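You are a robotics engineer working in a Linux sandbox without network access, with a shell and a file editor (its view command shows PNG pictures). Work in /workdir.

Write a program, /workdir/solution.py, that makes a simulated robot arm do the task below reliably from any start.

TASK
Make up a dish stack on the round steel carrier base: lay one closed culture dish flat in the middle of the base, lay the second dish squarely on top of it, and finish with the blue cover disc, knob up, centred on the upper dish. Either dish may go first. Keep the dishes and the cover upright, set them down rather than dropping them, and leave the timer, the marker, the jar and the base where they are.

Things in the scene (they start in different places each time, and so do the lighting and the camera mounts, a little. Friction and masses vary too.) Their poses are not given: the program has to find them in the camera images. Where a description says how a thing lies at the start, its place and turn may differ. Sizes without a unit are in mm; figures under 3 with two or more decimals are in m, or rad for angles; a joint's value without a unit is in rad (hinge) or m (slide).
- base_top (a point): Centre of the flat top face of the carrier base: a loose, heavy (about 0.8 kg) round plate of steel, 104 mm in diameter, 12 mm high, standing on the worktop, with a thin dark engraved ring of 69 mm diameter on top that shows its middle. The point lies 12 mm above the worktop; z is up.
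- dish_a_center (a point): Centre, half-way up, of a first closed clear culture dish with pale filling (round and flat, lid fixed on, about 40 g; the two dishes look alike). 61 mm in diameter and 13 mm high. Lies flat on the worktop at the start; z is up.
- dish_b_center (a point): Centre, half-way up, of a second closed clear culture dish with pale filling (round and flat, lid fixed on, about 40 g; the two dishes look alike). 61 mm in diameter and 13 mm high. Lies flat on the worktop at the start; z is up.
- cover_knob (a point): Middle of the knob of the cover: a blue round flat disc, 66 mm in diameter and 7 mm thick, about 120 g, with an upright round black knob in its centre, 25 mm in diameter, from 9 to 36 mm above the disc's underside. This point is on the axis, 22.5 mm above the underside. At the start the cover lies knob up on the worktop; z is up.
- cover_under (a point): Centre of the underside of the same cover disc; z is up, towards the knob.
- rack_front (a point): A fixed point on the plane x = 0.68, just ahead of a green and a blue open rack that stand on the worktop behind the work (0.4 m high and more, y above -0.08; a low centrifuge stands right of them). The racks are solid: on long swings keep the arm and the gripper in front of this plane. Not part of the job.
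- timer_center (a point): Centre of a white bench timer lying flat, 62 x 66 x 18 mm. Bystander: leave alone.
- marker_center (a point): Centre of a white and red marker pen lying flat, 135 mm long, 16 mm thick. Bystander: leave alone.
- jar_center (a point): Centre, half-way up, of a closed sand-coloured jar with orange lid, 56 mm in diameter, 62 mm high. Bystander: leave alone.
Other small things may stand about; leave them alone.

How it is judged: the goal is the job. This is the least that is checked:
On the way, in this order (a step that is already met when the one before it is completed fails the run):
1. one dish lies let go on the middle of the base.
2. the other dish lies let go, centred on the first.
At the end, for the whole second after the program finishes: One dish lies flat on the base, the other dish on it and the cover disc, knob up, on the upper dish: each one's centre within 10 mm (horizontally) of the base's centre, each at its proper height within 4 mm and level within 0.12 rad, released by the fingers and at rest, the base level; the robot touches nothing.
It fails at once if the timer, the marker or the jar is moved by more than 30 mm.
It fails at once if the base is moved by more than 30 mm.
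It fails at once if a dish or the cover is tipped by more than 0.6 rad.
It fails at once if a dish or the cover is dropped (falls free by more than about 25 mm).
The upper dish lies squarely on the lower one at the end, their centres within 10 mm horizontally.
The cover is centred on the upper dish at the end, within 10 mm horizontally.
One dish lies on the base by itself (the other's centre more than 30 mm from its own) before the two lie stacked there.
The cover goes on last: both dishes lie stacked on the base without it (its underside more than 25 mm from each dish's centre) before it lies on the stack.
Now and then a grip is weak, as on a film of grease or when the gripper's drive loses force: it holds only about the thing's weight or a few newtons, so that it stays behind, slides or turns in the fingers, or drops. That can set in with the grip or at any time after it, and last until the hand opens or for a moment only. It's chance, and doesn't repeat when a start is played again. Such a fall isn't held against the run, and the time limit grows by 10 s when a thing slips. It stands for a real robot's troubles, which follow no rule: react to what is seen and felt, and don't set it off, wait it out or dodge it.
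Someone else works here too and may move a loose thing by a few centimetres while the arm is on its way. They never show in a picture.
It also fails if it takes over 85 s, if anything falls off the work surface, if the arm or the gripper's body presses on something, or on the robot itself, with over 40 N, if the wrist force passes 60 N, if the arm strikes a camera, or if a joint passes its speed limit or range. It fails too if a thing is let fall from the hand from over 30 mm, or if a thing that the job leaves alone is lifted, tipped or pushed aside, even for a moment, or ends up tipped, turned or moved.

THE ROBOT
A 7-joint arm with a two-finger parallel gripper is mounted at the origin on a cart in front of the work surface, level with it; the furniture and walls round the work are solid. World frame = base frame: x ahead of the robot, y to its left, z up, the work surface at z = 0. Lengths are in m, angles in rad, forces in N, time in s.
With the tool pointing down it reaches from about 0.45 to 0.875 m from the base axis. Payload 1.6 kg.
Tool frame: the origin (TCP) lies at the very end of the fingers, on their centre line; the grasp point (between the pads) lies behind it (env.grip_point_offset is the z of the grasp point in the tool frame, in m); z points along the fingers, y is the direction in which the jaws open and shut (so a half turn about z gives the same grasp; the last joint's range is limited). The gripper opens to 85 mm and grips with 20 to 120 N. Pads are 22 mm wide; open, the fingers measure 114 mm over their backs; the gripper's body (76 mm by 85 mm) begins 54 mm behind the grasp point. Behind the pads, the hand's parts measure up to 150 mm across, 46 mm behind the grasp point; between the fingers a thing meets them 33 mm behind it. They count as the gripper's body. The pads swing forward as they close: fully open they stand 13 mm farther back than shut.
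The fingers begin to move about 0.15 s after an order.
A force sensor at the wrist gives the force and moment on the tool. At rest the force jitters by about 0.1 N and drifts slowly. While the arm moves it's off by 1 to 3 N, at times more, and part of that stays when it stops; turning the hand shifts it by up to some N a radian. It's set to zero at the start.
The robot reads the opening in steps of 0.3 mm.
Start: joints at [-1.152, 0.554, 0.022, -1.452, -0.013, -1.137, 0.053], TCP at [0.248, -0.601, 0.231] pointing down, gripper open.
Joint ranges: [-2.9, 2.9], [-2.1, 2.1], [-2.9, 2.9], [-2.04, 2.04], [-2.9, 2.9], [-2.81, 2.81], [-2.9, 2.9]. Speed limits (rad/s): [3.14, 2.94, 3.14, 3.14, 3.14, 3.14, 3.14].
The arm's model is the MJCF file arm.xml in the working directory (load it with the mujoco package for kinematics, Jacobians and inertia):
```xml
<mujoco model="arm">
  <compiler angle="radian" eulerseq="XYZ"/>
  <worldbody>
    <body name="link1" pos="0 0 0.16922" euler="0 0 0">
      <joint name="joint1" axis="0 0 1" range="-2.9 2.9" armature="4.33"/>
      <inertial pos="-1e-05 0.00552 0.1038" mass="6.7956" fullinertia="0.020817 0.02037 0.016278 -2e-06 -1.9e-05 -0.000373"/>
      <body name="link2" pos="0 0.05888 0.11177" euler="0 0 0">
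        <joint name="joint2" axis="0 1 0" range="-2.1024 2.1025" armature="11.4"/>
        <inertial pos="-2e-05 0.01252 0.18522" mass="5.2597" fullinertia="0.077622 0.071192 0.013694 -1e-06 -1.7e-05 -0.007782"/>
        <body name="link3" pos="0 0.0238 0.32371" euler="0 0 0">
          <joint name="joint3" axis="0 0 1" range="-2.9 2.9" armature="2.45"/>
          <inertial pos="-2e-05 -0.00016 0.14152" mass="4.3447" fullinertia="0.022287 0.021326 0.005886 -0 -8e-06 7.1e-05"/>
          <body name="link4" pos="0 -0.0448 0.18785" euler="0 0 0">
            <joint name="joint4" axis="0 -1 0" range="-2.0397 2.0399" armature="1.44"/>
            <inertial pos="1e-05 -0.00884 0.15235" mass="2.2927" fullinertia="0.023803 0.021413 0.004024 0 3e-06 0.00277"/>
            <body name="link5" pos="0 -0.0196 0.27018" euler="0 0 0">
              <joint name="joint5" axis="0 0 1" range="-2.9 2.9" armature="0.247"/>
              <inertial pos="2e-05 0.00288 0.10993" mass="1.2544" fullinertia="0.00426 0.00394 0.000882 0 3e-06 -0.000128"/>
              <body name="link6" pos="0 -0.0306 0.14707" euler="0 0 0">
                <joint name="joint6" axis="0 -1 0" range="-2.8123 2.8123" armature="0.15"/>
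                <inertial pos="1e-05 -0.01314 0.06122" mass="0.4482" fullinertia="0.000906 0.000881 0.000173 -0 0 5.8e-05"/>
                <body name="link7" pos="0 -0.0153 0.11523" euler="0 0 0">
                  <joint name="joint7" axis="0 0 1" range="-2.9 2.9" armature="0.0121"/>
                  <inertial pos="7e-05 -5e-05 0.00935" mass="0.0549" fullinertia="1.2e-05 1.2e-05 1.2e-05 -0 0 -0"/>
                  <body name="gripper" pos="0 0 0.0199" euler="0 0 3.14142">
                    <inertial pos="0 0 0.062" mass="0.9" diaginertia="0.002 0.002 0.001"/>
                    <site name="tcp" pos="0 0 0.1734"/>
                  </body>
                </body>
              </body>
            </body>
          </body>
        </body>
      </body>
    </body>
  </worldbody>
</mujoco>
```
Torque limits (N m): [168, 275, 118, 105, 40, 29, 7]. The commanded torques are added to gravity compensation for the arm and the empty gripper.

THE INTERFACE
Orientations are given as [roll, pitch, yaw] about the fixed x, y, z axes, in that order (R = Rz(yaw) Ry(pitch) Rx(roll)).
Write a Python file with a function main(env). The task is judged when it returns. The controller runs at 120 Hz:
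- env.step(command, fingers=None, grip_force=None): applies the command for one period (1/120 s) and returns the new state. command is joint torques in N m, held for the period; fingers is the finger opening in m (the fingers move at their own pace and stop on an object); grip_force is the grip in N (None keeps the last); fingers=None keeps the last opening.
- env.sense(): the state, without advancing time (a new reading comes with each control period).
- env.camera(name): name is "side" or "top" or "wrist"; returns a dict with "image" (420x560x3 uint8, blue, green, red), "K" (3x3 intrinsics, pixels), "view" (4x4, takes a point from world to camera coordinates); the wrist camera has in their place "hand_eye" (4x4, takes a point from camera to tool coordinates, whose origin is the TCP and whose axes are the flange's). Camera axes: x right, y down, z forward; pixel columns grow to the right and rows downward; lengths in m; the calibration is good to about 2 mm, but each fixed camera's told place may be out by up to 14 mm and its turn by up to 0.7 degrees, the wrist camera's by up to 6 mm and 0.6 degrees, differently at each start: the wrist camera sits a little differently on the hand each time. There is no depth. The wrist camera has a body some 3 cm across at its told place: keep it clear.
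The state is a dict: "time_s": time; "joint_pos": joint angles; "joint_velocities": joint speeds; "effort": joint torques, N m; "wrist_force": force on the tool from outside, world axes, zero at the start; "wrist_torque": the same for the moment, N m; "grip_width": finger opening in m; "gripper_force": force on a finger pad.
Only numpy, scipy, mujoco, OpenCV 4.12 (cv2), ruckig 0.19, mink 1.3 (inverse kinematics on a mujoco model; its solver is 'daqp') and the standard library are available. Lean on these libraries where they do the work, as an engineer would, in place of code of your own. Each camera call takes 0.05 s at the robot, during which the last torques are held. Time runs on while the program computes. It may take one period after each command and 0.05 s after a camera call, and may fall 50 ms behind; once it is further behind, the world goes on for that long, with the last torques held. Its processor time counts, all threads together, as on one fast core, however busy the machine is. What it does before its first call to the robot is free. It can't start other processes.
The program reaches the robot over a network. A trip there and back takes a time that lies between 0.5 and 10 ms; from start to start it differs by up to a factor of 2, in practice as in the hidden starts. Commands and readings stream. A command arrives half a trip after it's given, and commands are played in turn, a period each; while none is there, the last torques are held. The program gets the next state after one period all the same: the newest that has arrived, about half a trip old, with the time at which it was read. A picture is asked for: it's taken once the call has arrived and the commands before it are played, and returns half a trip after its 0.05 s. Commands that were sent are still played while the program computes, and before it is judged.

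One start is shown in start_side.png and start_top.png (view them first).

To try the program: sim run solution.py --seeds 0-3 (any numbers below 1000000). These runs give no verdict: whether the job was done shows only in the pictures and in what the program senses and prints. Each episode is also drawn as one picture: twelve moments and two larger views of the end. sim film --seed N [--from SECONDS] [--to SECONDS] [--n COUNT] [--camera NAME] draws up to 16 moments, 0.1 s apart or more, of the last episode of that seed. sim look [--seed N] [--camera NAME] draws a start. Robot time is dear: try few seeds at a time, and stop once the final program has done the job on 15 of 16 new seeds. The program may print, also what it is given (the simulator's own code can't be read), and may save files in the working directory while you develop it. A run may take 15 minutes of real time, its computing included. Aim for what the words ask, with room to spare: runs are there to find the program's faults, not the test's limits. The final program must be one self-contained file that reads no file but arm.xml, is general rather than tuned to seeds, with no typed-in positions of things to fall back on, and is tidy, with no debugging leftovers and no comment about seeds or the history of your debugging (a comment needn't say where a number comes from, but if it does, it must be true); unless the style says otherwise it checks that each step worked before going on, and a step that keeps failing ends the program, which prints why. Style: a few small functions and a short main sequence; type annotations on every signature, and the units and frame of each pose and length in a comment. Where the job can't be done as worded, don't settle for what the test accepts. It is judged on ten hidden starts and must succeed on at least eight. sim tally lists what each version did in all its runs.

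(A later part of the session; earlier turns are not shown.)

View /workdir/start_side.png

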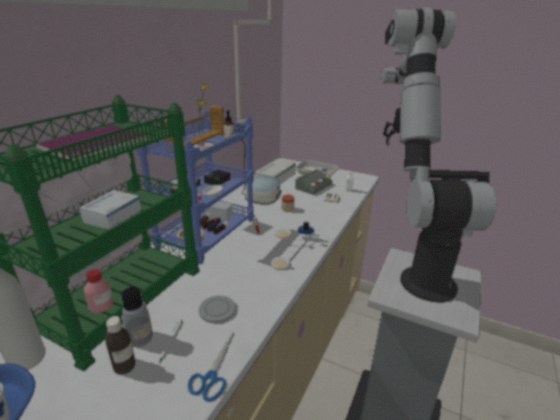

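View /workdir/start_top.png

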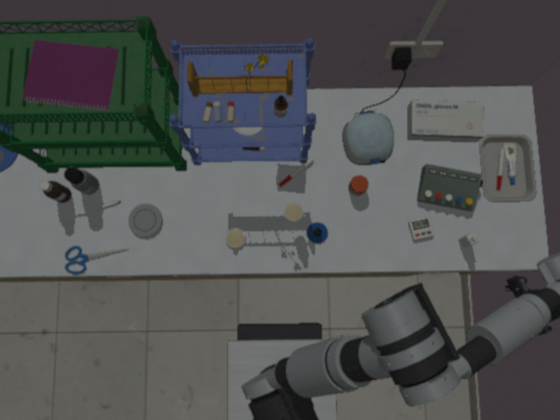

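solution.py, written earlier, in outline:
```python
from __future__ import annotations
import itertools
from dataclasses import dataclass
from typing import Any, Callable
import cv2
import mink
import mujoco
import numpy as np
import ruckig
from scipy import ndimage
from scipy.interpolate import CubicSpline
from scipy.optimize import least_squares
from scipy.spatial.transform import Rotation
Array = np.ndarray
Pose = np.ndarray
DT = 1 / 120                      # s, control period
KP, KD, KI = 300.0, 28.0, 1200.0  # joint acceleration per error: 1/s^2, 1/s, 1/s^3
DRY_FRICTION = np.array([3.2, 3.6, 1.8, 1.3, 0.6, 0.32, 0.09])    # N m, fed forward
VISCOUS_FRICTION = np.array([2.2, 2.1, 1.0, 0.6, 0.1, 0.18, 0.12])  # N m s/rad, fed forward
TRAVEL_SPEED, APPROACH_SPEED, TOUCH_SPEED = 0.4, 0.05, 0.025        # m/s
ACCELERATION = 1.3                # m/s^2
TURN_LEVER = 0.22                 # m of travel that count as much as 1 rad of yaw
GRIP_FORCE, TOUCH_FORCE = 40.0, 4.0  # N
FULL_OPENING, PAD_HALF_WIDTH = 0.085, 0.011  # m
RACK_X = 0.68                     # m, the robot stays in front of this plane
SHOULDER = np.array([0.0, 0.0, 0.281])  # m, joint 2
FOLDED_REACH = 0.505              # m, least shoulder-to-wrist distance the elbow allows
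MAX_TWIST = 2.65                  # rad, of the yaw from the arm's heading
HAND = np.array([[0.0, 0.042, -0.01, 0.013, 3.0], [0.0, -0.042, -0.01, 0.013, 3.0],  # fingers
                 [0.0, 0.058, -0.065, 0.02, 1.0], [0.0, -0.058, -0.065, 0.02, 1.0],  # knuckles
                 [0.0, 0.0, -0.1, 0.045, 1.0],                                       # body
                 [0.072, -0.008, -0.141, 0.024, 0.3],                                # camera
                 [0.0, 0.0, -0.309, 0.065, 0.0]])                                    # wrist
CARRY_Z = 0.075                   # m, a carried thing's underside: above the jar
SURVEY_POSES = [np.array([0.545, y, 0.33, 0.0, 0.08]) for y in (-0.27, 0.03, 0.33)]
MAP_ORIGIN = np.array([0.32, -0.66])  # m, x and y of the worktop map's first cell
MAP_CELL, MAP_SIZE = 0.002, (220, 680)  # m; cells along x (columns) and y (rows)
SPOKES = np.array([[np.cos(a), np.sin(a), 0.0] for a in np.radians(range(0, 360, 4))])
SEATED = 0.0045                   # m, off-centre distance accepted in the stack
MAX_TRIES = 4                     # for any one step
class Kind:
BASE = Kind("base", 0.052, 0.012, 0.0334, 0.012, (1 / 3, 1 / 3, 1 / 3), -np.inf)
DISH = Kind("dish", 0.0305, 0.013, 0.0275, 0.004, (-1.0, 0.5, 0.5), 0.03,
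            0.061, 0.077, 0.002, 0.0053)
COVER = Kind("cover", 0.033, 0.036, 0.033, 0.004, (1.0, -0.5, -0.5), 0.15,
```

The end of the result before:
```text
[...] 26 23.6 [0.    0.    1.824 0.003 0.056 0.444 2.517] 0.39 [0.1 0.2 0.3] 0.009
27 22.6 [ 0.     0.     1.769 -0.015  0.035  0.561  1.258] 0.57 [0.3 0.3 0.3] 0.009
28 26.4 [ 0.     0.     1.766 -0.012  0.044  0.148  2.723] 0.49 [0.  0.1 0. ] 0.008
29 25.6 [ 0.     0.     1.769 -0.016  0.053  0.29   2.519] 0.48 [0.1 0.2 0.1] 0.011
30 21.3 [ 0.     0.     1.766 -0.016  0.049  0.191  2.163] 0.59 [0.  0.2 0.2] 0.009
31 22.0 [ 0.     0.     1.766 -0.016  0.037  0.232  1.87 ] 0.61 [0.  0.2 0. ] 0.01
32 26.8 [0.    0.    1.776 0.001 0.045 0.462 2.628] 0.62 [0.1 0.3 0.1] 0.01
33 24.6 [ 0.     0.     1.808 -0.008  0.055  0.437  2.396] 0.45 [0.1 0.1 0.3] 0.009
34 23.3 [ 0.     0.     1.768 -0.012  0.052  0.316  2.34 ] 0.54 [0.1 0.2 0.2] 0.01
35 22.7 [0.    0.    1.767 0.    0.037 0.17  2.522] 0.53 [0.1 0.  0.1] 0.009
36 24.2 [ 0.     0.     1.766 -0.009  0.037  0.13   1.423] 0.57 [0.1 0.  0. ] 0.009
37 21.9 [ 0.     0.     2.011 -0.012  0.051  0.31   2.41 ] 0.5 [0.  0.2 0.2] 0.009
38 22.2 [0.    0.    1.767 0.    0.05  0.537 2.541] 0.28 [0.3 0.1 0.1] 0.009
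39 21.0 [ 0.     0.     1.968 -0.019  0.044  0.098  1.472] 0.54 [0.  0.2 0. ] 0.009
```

```bash
cd /workdir; cat > tail.py <<'E'


import pickle as _p, os as _os
_LOG=dict(steps=[],views=[],ev=[]); _R=[None]
def _now(): return _R[0].state['time_s']
def _wrap(name,show):
    f=globals()[name]
    def g(*a,**k):
        r=f(*a,**k); t=show(a,r)
        if t: print(f'{_now():5.1f} {name} {t}')
        return r
    globals()[name]=g
_mm=lambda x: None if x is None else (np.asarray(x)*1000).round(1).tolist()
def _ex(a,r):
    _LOG['scene']=(r.base.copy(),[t.copy() for t in r.things],r.clutter); _LOG['mount']=a[0].mount_error
    return f'{_mm(r.base)} {[_mm(t) for t in r.things]} mount {_mm(a[0].mount_error[:3,3])}'
_wrap('explore',_ex)
_wrap('approach',lambda a,r:f'L{a[2]} {_mm(a[1].things[a[2]])} yaw {r[3]:.2f} lean {r[4]}')
_wrap('is_seated',lambda a,r:f'L{a[2]} {r} base {_mm(a[1].base[:2])} off {_mm(a[1].things[a[2]]-a[1].base) if a[2]>=0 else None} ring {len(detect(a[0],BASE))}' if not r or a[2]==2 else None)
_step,_look,_lower=Robot.step,Robot.look,Robot.lower
def _s(s):
    _R[0]=s; _step(s); _LOG['steps'].append(np.r_[s.state['time_s'],s.pose,s.tool()[:3,3],s.state['wrist_force'],s.state['grip_width'],s.state['gripper_force'],s.opening])
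def _l(s,h=None):
    v=_look(s,h); _LOG['views'].append((_now(),np.uint8(np.round(np.exp(v.log_image)-20)),v.intrinsics,v.camera.copy(),v.last_row)); return v
def _lo(s,g,v):
    r=_lower(s,g,v)
    if r or v==TOUCH_SPEED: print(f'{_now():5.1f} lower touch={r} above {1000*(s.tool()[2,3]-g[2]-.003):.1f} w {s.state["grip_width"]:.4f} gf {s.state["gripper_force"]:.0f}')
    return r
Robot.step,Robot.look,Robot.lower=_s,_l,_lo
_main=main
def main(env):
    try: _main(env)
    finally:
        import time; n=f'data/r{time.time_ns()//1000%10**10}.pkl'; _p.dump(_LOG,open(n,'wb')); print(n)
E
cat solution.py tail.py > dev.py; sim run dev.py --seeds 0-2
```

```text
seed 0: stopped at 95.01 s: out of time (95.01 s, 1.4 s of it while the program computed)
  peaks (forces smoothed over 0.04 s; joint_speed as a share of its limit): {'wrist_N': 22.39, 'joint_speed': 0.59}
  printed:
      9.9 explore [492.8, 204.7, 0.0] [[560.4, 319.6, 0.0], [607.8, 79.9, 0.0], [423.5, -165.0, 0.0]] mount [0.0, -3.5, -0.4]
     12.0 approach L0 [561.0, 318.2, 0.0] yaw 1.55 lean 0.0
     16.6 lower touch=True above 0.3 w 0.0586 gf 43
     20.2 approach L1 [607.7, 77.9, 0.0] yaw 0.87 lean 0.0
     24.8 lower touch=True above 0.3 w 0.0586 gf 44
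     28.7 approach L2 [423.4, -167.0, 0.0] yaw 0.07 lean 0.3
     32.4 is_seated L1 False base [492.4, 204.0] off [8.1, 2.0, 38.0] ring 1
     35.5 lower touch=True above 0.1 w 0.0233 gf 39
    layer 3 at 36.7 s: the dish below is out of place
     41.6 approach L1 [491.5, 204.0, 25.0] yaw -1.38 lean 0.3
     45.6 lower touch=True above 0.5 w 0.0583 gf 43
     46.9 is_seated L1 False base [487.8, 216.1] off [2.2, -8.0, 20.7] ring 2
    layer 2 at 46.9 s: the dish is not squarely on the stack
     48.8 approach L1 [490.7, 204.5, 25.0] yaw -1.36 lean 0.3
    layer 2 at 50.4 s: the dish slipped from the fingers
     52.5 approach L1 [491.0, 202.8, 25.0] yaw -1.37 lean 0.3
     56.6 lower touch=True above 0.5 w 0.0583 gf 43
     60.4 approach L2 [423.0, -165.8, 0.0] yaw -0.08 lean 0.3
     64.1 is_seated L1 False base [492.4, 203.9] off [8.5, 1.0, 38.0] ring 1
     67.2 lower touch=True above 0.1 w 0.0233 gf 39
    layer 3 at 68.3 s: the dish below is out of place
     73.3 approach L1 [490.7, 205.4, 25.0] yaw -1.52 lean 0.1
     77.3 lower touch=True above 0.4 w 0.0586 gf 44
     81.2 approach L2 [423.3, -165.7, 0.0] yaw -0.08 lean 0.3
     84.9 is_seated L1 False base [492.3, 203.9] off [8.5, 1.0, 38.0] ring 1
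     88.0 lower touch=True above -1.6 w 0.0237 gf 30
    layer 3 at 89.2 s: the dish below is out of place
     93.4 approach L1 [490.9, 204.4, 25.0] yaw -0.34 lean 0.3
    data/r8067370516.pkl
seed 1: ran (39.38 s, 0.62 s of it while the program computed)
  peaks (forces smoothed over 0.04 s; joint_speed as a share of its limit): {'wrist_N': 18.31, 'joint_speed': 0.55}
  printed:
     10.1 explore [585.9, 57.9, 0.0] [[525.2, 274.6, 0.0], [480.1, -382.9, 0.0], [597.9, 394.0, 0.0]] mount [4.5, -2.7, -0.7]
     12.4 approach L0 [525.0, 274.4, 0.0] yaw 1.37 lean 0.0
     17.3 lower touch=True above 0.3 w 0.0586 gf 43
     21.5 approach L1 [479.7, -383.0, 0.0] yaw 1.83 lean 0.0
     27.4 lower touch=True above 0.4 w 0.0586 gf 43
     31.1 approach L2 [598.3, 393.7, 0.0] yaw 3.23 lean 0.0
     36.5 lower touch=True above 0.1 w 0.0233 gf 40
     37.7 is_seated L2 True base [586.5, 57.5] off [-0.2, -0.3, 38.0] ring 0
    the stack is complete
    data/r7980392445.pkl
seed 2: ran (37.99 s, 0.72 s of it while the program computed)
  peaks (forces smoothed over 0.04 s; joint_speed as a share of its limit): {'wrist_N': 23.16, 'joint_speed': 0.55}; upsets: ['dish_a was moved 19 mm at 19.3 s']
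  printed:
     10.0 explore [515.4, 153.1, 0.0] [[522.0, 432.4, 0.0], [488.8, -134.6, 0.0], [570.9, 3.2, 0.0]] mount [-0.1, -3.7, -2.9]
     12.5 approach L0 [520.8, 432.1, 0.0] yaw 1.58 lean 0.0
     17.5 lower touch=True above 0.3 w 0.0586 gf 44
     22.4 approach L1 [503.1, -142.5, 0.0] yaw 0.17 lean 0.0
     27.3 lower touch=True above 0.3 w 0.0586 gf 43
     30.3 approach L2 [569.6, 4.3, 0.0] yaw 0.15 lean 0.0
     35.1 lower touch=True above 0.0 w 0.0233 gf 40
     36.3 is_seated L2 True base [514.4, 153.6] off [-0.2, 0.3, 38.0] ring 0
    the stack is complete
    data/r7983655593.pkl
seed 0 drawn, picture: /workdir/pics/film_5_0.png
seed 1 drawn, picture: /workdir/pics/film_5_1.png
seed 2 drawn, picture: /workdir/pics/film_5_2.png
3 run
```

```bash
cd /workdir; cat > show.py <<'E'
import sys,pickle,cv2,numpy as np
from solution import *
def load(f):
    L=pickle.load(open(f,'rb')); return L,[(t,im,View(np.log(im.astype(np.float32)+20),K,C,lr)) for t,im,K,C,lr in L['views']]
def draw(t,im,v):
    im=im.copy(); cv2.line(im,(0,int(v.last_row)),(560,int(v.last_row)),(0,255,0),1); y=15
    cv2.putText(im,f'{t:.1f}',(500,15),0,.5,(0,0,255),1)
    for k,c in ((BASE,(0,0,255)),(DISH,(255,0,255)),(COVER,(0,255,255))):
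        for p in detect(v,k):
            for q in project(v,p+[0,0,k.mark_z]+k.mark_radius*SPOKES[::2]): cv2.circle(im,(round(q[0]),round(q[1])),0,c,-1)
            cv2.putText(im,f'{k.name} {(p*1000).round(1)}',(5,y),0,.5,(0,0,200),1); y+=16
    return im
def sheet(I,n=3):
    I=I+[I[0]*0]*(-len(I)%n); cv2.imwrite('m.png',np.vstack([np.hstack(I[i:i+n]) for i in range(0,len(I),n)]))
if __name__=='__main__':
    L,V=load(sys.argv[1]); a,b=map(float,sys.argv[2:4]); sheet([draw(*x) for x in V if a<=x[0]<=b])
E
python show.py data/r8067370516.pkl 15 47
```

View /workdir/m.png

View /workdir/pics/film_5_1.png

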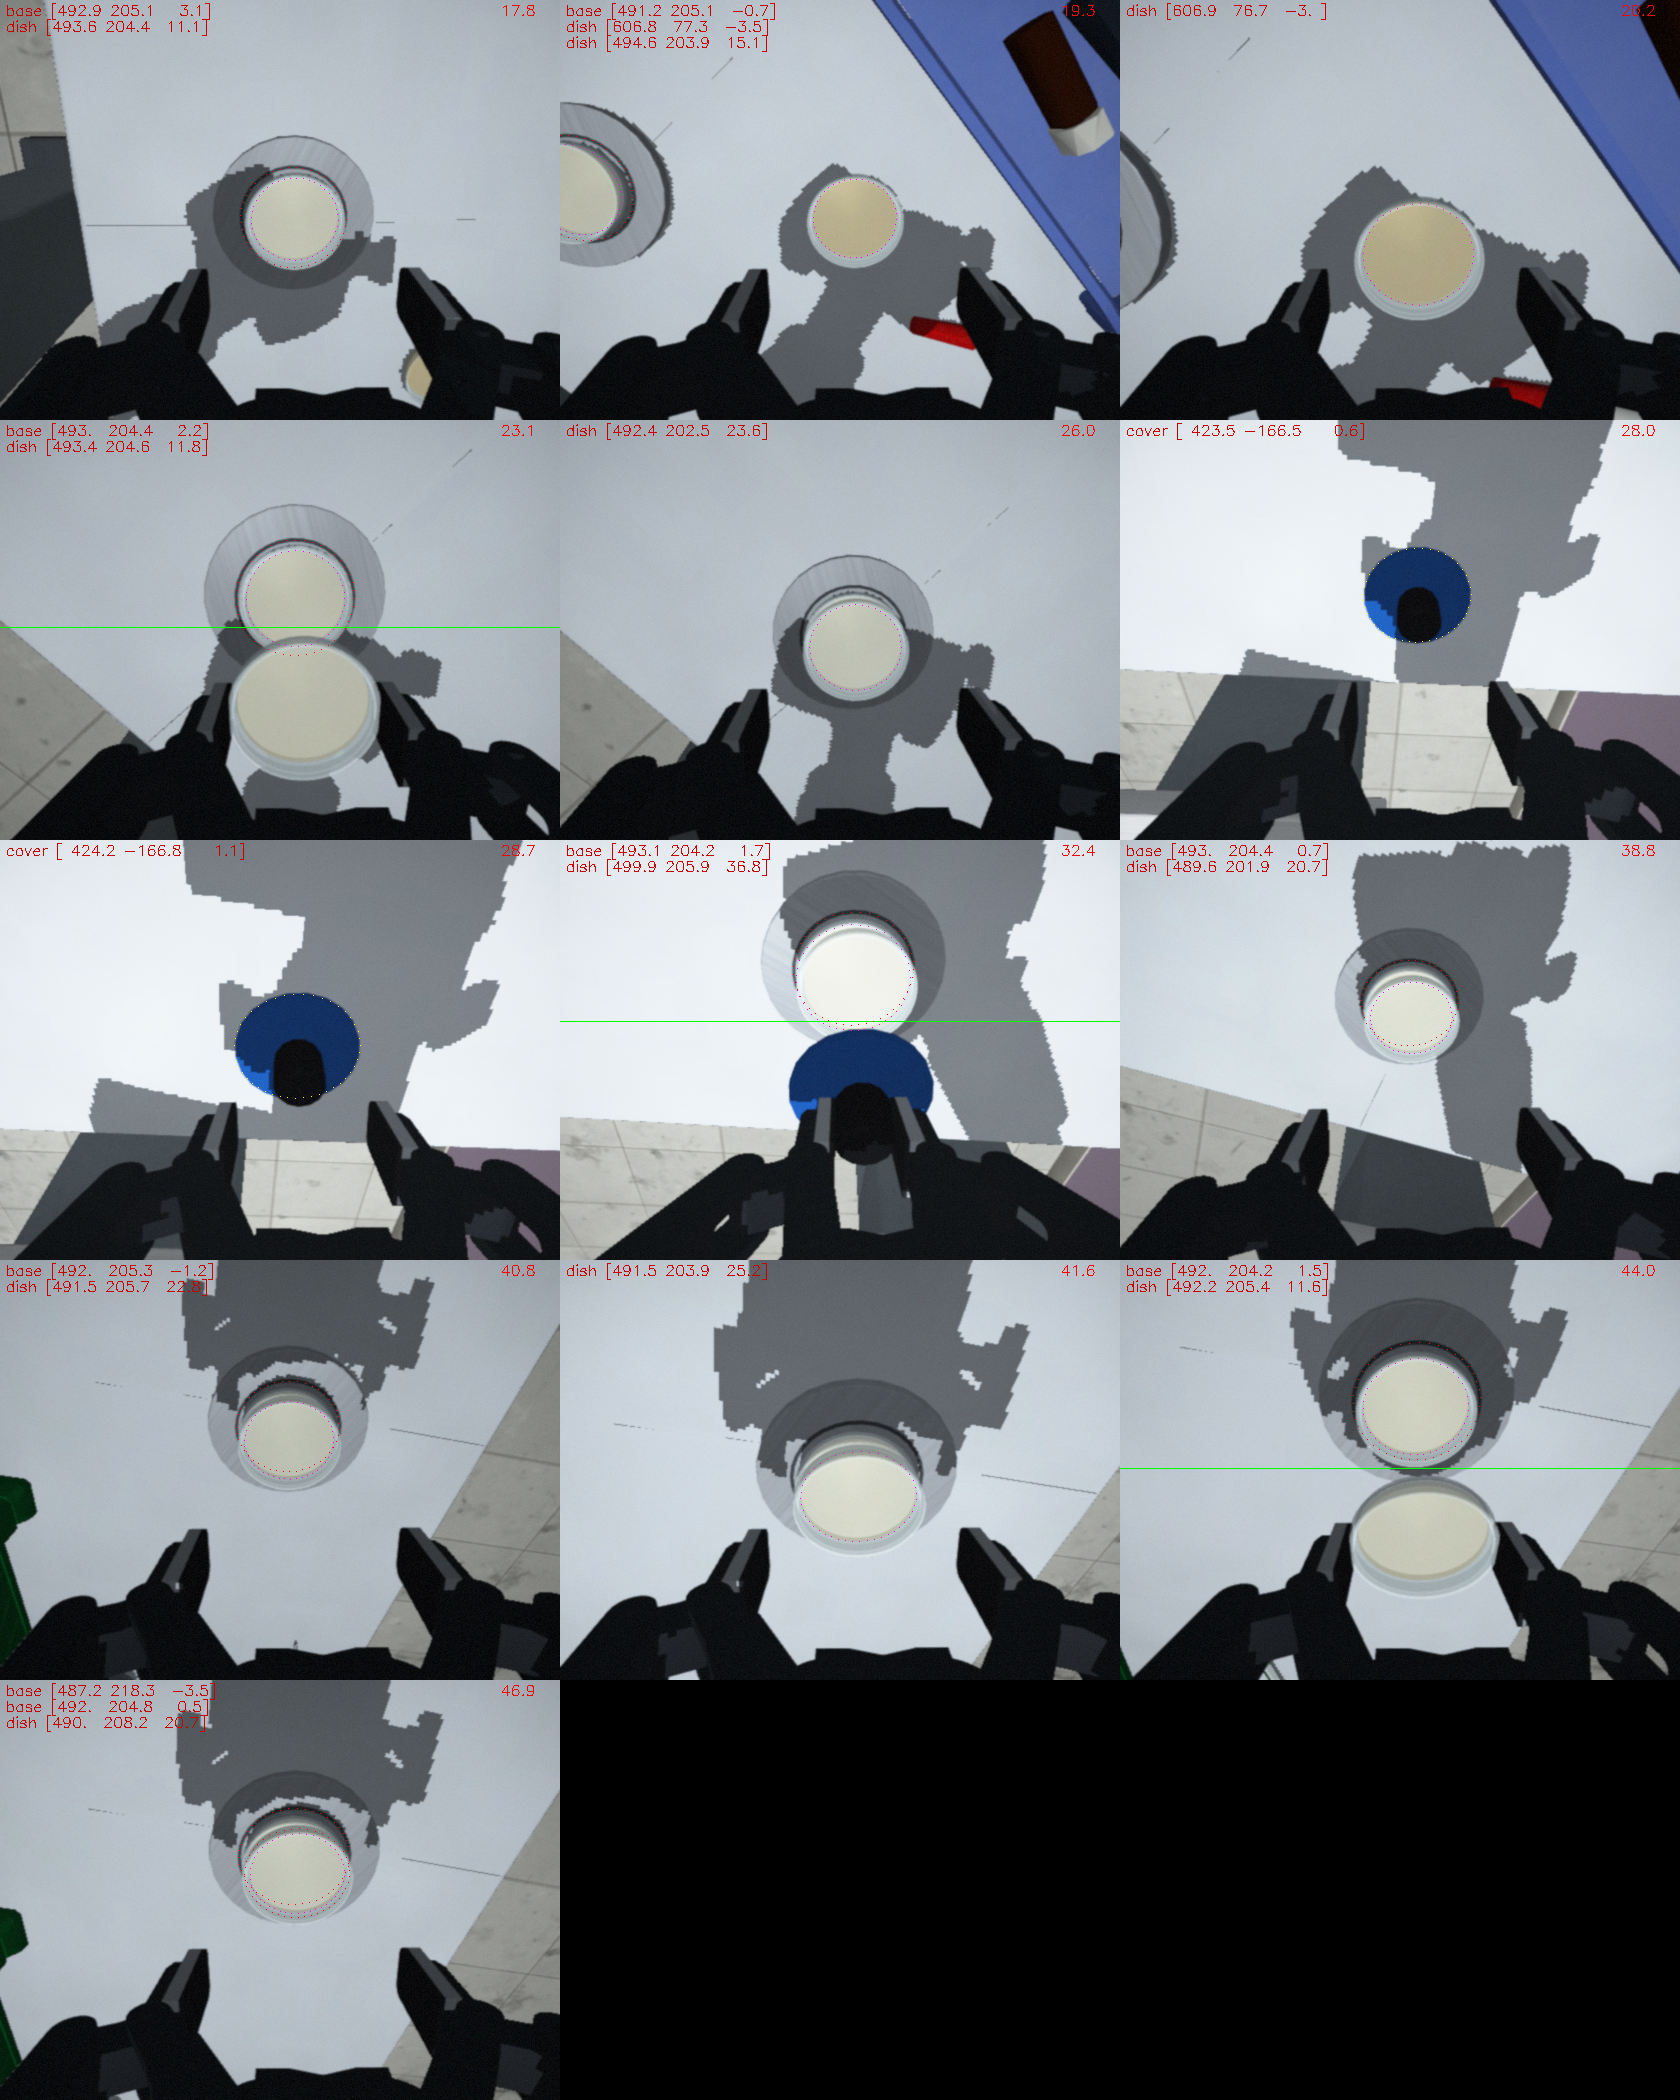

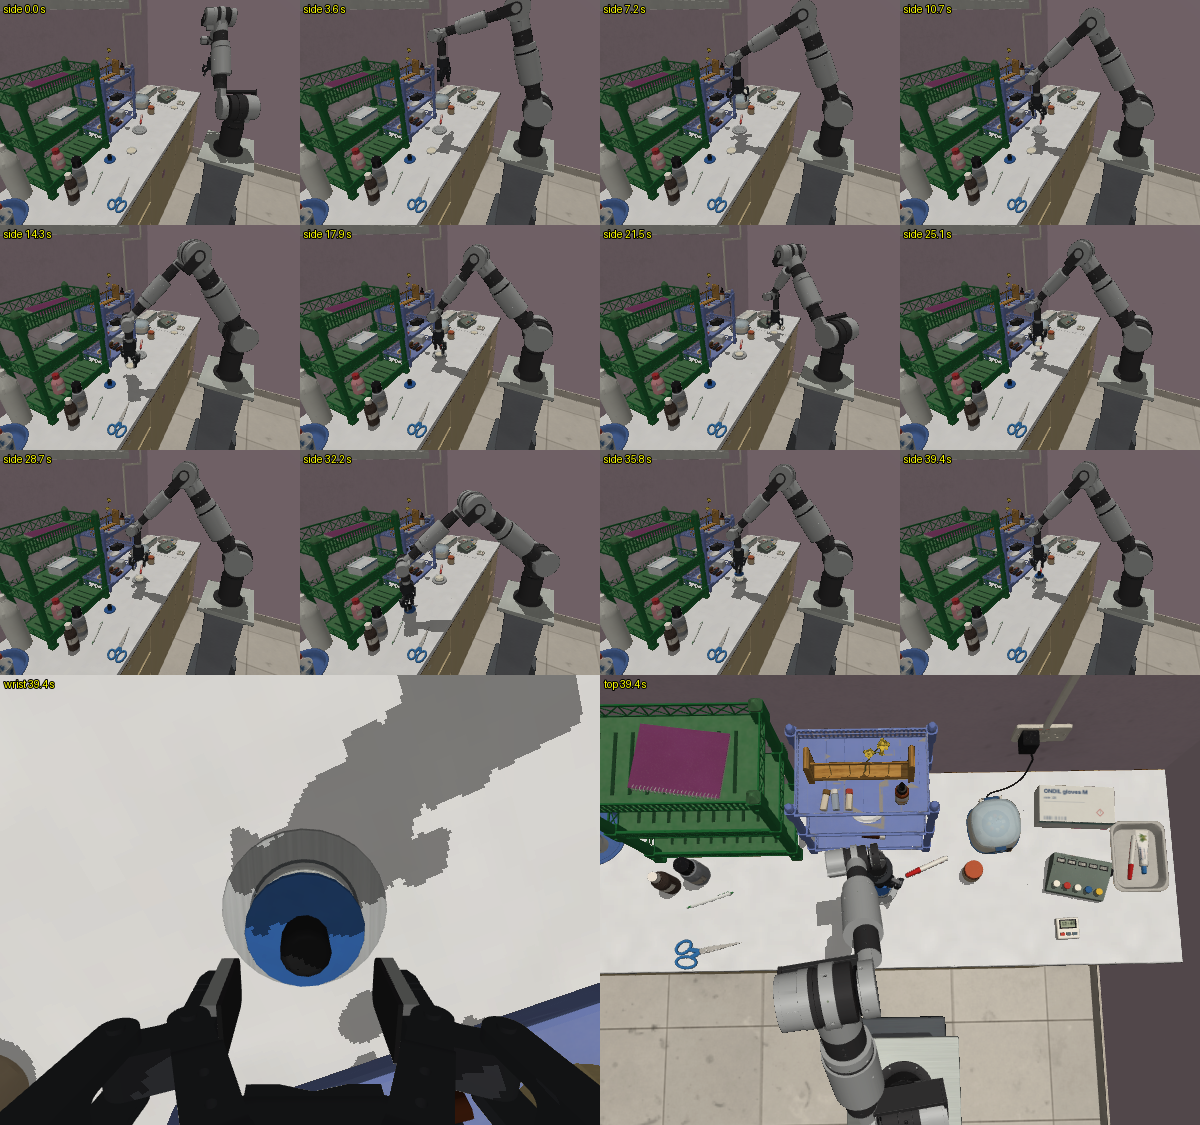

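```bash
cd /workdir; python - <<'E'
from show import *
np.set_printoptions(precision=1,suppress=True,linewidth=200)
L,V=load('data/r8067370516.pkl'); S=np.array(L['steps'])
for a,b in((21,22.2),(49.6,50.8),(83,88.3)):
    for r in S[(S[:,0]>a)&(S[:,0]<b)][::(6 if b<80 else 16)]: print(f'{r[0]:.2f}',r[6:9]*1e3,(r[6:9]-r[1:4])*1e3,r[9:12],round(r[12]*1e3,1),round(r[13],1))
    print()
for t,im,v in V:
    if abs(t-32.4)<.1: print(im[140,230:370:6].T)
I=[]
for f in ('8067370516','7980392445','7983655593'):
    L,V=load(f'data/r{f}.pkl'); S=np.array(L['steps']); print(abs(S[:,6:9]-S[:,1:4]).max(0)*1e3)
    c=to_map(V[1][2],V[1][1].astype(np.float32))[0]*0
    for t,im,v in V[:3]:
        a,s=to_map(v,im.astype(np.float32)); c[s]=a[s]
    c=np.uint8(c); d=c.copy(); d[L['scene'][2]>0]=0,0,255
    I.append(np.hstack([x.transpose(1,0,2)[::-1,::-1] for x in (c,d)]))
cv2.imwrite('m.png',np.vstack(I))
E
```

View /workdir/m.png

```text
21.01 [607.9  78.   -3.4] [ 0.2  0.1 -0.1] [-4.5 -4.1 -0.3] 77.1 0.0
21.06 [607.9  78.   -3.4] [ 0.2  0.1 -0.1] [-4.2 -4.3 -0.3] 77.1 0.0
21.11 [607.9  78.   -3.4] [ 0.2  0.1 -0.1] [-4.2 -4.3 -0.1] 77.1 0.0
21.16 [607.9  78.   -3.4] [ 0.2  0.1 -0.1] [-4.1 -4.3 -0.5] 74.5 0.0
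21.21 [607.9  78.   -3.4] [ 0.2  0.1 -0.1] [-4.2 -4.2 -0.3] 67.7 0.0
21.26 [607.9  78.1  -3.4] [ 0.2  0.1 -0.1] [-5.  -4.   0.1] 60.6 0.0
21.31 [608.1  78.   -3. ] [0.4 0.1 0.3] [-4.3 -2.9  2.3] 58.6 42.2
21.36 [608.1  78.   -2.9] [0.4 0.1 0.4] [-4.5 -3.4  4.1] 58.6 42.7
21.41 [608.1  78.   -2.9] [0.4 0.1 0.3] [-4.8 -3.   4.2] 58.6 42.7
21.46 [608.   77.9  -2.8] [ 0.3  0.  -0. ] [-4.8 -3.8 -1.7] 58.6 42.9
21.51 [608.2  78.   -1.1] [ 0.5  0.1 -0.4] [-4.6 -3.6 -2.6] 58.6 42.9
21.56 [608.1  77.9   3.5] [ 0.4  0.  -0.8] [-4.9 -3.7 -3. ] 58.6 42.9
21.61 [607.6  77.9  11.5] [-0.1 -0.  -1. ] [-4.1 -3.  -2.1] 58.6 42.9
21.66 [607.1  77.8  22.2] [-0.6 -0.1 -0.9] [-4.7 -2.7 -2. ] 58.6 42.9
21.71 [607.   77.7  34.3] [-0.7 -0.2 -0.6] [-4.8 -4.9 -1.4] 58.6 42.9
21.76 [607.   77.7  46.3] [-0.7 -0.2 -0.2] [-3.5 -2.9  1. ] 58.6 42.9
21.81 [607.1  77.8  57. ] [-0.6 -0.1  0.1] [-3.3 -3.5  0.1] 58.6 42.9
21.86 [607.3  77.8  65.1] [-0.4 -0.1  0.3] [-3.  -4.7  2. ] 58.6 42.9
21.91 [607.4  77.8  69.7] [-0.3 -0.1  0.3] [-3.8 -4.4  2. ] 58.6 42.9
21.96 [607.4  77.8  71.3] [-0.3 -0.1  0. ] [-3.8 -3.6  0. ] 58.6 42.9
22.01 [607.4  77.8  71.4] [-0.3 -0.1 -0.3] [-4.4 -3.9 -0.9] 58.6 42.9
22.06 [607.4  77.8  71.4] [-0.3 -0.1 -0.3] [-4.4 -4.  -0.7] 58.6 42.9
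22.11 [607.1  77.9  71.5] [ 0.2 -0.6 -0.2] [-3.2 -5.3 -0.5] 58.6 42.9
22.16 [605.   79.4  71.7] [ 0.4 -0.9 -0. ] [-3.7 -4.6 -1.5] 58.6 42.9

49.61 [490.3 207.6  25.1] [ 0.2  0.  -0.1] [0.7 0.1 1. ] 77.1 0.0
49.66 [490.3 207.6  25.1] [ 0.2  0.  -0.1] [ 0.6 -0.   0.6] 77.1 0.0
49.71 [490.2 207.6  25.1] [ 0.2  0.  -0.1] [ 0.5 -0.   0.4] 72.6 0.0
49.76 [490.2 207.6  25.1] [ 0.2  0.  -0.1] [ 0.5 -0.   0.8] 65.4 0.0
49.81 [490.3 207.6  25.3] [ 0.3 -0.   0.1] [-3.3 -6.7 27.6] 58.6 38.7
49.86 [490.3 207.5  25.6] [ 0.3 -0.1  0.4] [0.  0.1 8.5] 58.3 42.0
49.91 [490.3 207.5  25.6] [ 0.3 -0.1  0.4] [ 0.7 -0.5  7.5] 58.3 41.9
49.96 [490.3 207.5  25.6] [ 0.3 -0.1  0.3] [ 1.8 -0.3  2.4] 58.3 43.0
50.01 [490.4 207.4  25.9] [ 0.3 -0.2 -0.2] [ 1.1  0.  -0.7] 58.3 42.8
50.06 [490.5 207.5  28.4] [ 0.5 -0.1 -0.7] [ 1.5  0.8 -1.2] 59.6 11.0
50.11 [490.2 207.7  34.2] [ 0.2  0.1 -0.9] [ 1.7  1.  -0.2] 60.3 2.7
50.16 [489.8 207.7  42.5] [-0.2  0.2 -0.7] [-0.1  0.6  0.4] 59.3 0.0
50.21 [489.7 207.8  51.9] [-0.4  0.2 -0.3] [-0.1  1.   1.2] 52.5 0.0
50.26 [489.7 207.9  59.8] [-0.4  0.3  0.4] [0.8 0.2 1.7] 49.2 0.0
50.31 [489.7 207.6  63.9] [-0.3  0.   0.5] [ 0.7 -0.8  1.3] 48.9 0.0
50.36 [489.6 207.5  64.4] [-0.5 -0.1  0.2] [ 0.7 -0.2  0.7] 48.9 0.0
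50.41 [489.5 207.6  64.3] [-0.5  0.  -0. ] [ 0.8 -0.1  1. ] 48.9 0.0
50.46 [489.5 207.7  64.2] [-0.5  0.1 -0. ] [0.5 0.2 0.6] 48.9 0.0
50.51 [489.5 207.8  64.2] [-0.5  0.2 -0.1] [0.5 0.2 0.5] 48.9 0.0
50.56 [489.5 207.8  64.2] [-0.5  0.3 -0.1] [0.6 0.1 0.5] 52.5 0.0
50.61 [489.5 207.9  64.2] [-0.5  0.3 -0.1] [0.5 0.2 0.7] 59.6 0.0
50.66 [489.5 207.9  64.2] [-0.5  0.4 -0.1] [0.7 0.2 0.5] 66.7 0.0
50.71 [489.5 207.9  64.2] [-0.5  0.4 -0.1] [0.5 0.1 0.6] 73.9 0.0
50.76 [489.5 207.9  64.1] [-0.5  0.4 -0.1] [0.6 0.1 0.6] 76.8 0.0

83.01 [ 419.3 -166.3   82.9] [-0.4 -0.9  0.6] [-3.4 -2.   2.2] 23.3 39.2
83.14 [ 419.4 -166.2   90.3] [-0.4 -0.8  0.1] [-3.1 -1.   0.2] 23.3 39.2
83.28 [ 419.7 -165.1   90.2] [-0.1 -0.9 -0. ] [-2.2 -2.4  0. ] 23.3 39.2
83.41 [ 421.3 -148.3   90.5] [-0.2 -0.3  0.3] [-3.1 -2.4  0.2] 23.3 39.2
83.54 [ 425.1 -109.1   90.5] [-0.5  0.1  0.3] [-3.1  0.1  0.3] 23.3 39.2
83.67 [430.6 -56.4  90.4] [-0.4  0.5  0.2] [-3.5 -2.8  1.3] 23.3 39.2
83.81 [436.6  -3.8  90. ] [ 0.1  0.1 -0.2] [-2.6 -2.6  0.7] 23.3 39.2
83.94 [442.4  49.1  90. ] [ 0.3  0.  -0.2] [-3.3  0.5  0.8] 23.3 39.2
84.08 [447.7 102.1  90.1] [ 0.2 -0.1 -0.1] [-2.7  0.6  0.6] 23.3 39.2
84.21 [453.  154.1  90.2] [ 0.1  0.2 -0. ] [-3.6 -0.8 -2.2] 23.3 39.2
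84.34 [456.8 191.9  90.2] [ 0.   1.  -0.1] [-4.7  0.9 -1.1] 23.3 39.2
84.47 [458.2 205.9  90.2] [-0.   0.5 -0. ] [-3.9 -0.2  0.5] 23.3 39.2
84.61 [458.3 205.8  90.3] [-0.1 -0.4  0. ] [-4.  -1.3  0. ] 23.7 30.4
84.74 [458.1 205.7  90.2] [-0.3 -0.5 -0. ] [-3.9 -1.3  0.2] 23.7 30.3
84.98 [458.  205.2  90. ] [-0.2 -0.3 -0.3] [-3.6 -1.1 -0.3] 23.7 30.3
85.12 [456.7 193.5  90.6] [-0.2  1.4  0.3] [-4.4  1.1  0.5] 23.7 30.3
85.25 [452.6 157.4  90.6] [-0.5  1.5  0.4] [-3.2  0.8 -3.3] 23.7 30.3
85.38 [447.3 104.6  90.4] [-0.5  0.3  0.2] [-5.8 -0.9  1.1] 23.7 30.3
85.52 [442.1  51.5  90.3] [-0.3  0.2  0.1] [-3.9 -2.7 -0.9] 23.7 30.3
85.65 [436.8  -1.5  90.2] [-0.1  0.2 -0. ] [-3.3 -0.5  0.1] 23.7 30.3
85.78 [431.4 -54.4  90.2] [-0.   0.3 -0. ] [-3.2 -1.   1. ] 23.7 30.3
85.92 [ 425.5 -107.1   90.2] [-0.4 -0.  -0.1] [-2.9 -0.5 -3.8] 23.7 30.3
86.05 [ 422.2 -147.6   90. ] [ 0.3 -1.1 -0.3] [-3.2 -1.4 -1.1] 23.7 30.3
86.18 [ 420.6 -164.    90. ] [ 0.4 -0.7 -0.2] [-3.5 -1.6 -0.8] 23.7 30.3
86.32 [ 420.9 -164.6   89.9] [ 0.9  0.1 -0.3] [-2.7 -1.1 -0.5] 23.7 30.3
86.45 [ 419.8 -164.4   83.7] [-0.2  0.3  1.1] [-4.6 -0.7  2.7] 23.7 30.3
86.58 [ 419.3 -164.6   60.1] [-0.7  0.2  0.2] [-2.4 -1.1 -0.3] 23.7 30.3
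86.72 [ 419.6 -164.7   41.2] [-0.4  0.  -0.5] [-2.7 -1.4 -1.8] 23.7 30.3
86.85 [ 419.9 -164.7   39.3] [-0.1 -0.   0.1] [-4.  -0.8 -0.1] 23.7 30.3
86.98 [ 420.  -164.7   39.3] [-0.   0.   0.2] [-4.  -1.1  0.6] 23.7 30.3
87.12 [ 420.3 -164.6   36.2] [0.3 0.1 0.3] [-2.9 -1.   0.3] 23.7 30.3
87.25 [ 420.2 -164.5   32.7] [0.2 0.3 0.1] [-3.4 -0.9  0.4] 23.7 30.3
87.38 [ 420.2 -164.3   29.3] [0.2 0.4 0. ] [-4.  -1.  -0.7] 23.7 30.3
87.52 [ 420.1 -164.2   25.9] [ 0.1  0.5 -0. ] [-4.  -1.5 -0.2] 23.7 30.3
87.65 [ 420.1 -164.7   22.7] [0.1 0.  0. ] [-3.4 -1.6 -0.1] 23.7 30.3
87.78 [ 420.1 -164.8   19.4] [ 0.1 -0.1  0. ] [-3.4 -1.4 -0.2] 23.7 30.3
87.92 [ 420.1 -164.8   16. ] [ 0.1 -0.1  0. ] [-3.8 -1.7  0.8] 23.7 30.3
88.05 [ 419.7 -164.7   13.7] [-0.3 -0.   0.2] [-3.2 -1.2 -0.4] 23.7 30.0
88.18 [ 419.8 -164.7   13.7] [-0.2 -0.   0.2] [-2.9 -1.  -0.1] 23.7 30.0

[[224 194 244 235 236 237 235 237 237 236 236 236 235 235 234 234 235 235 233 235 235 205 114 109]
 [215 187 243 243 243 243 242 244 243 243 243 243 242 243 242 242 242 242 240 241 234 200 106 103]
 [206 175 234 241 242 241 241 243 243 241 242 242 241 242 240 240 240 241 239 239 225 189 100  97]]
[1.4 1.7 1.9]
[1.4 1.5 1.8]
[1.6 1.9 1.6]
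```

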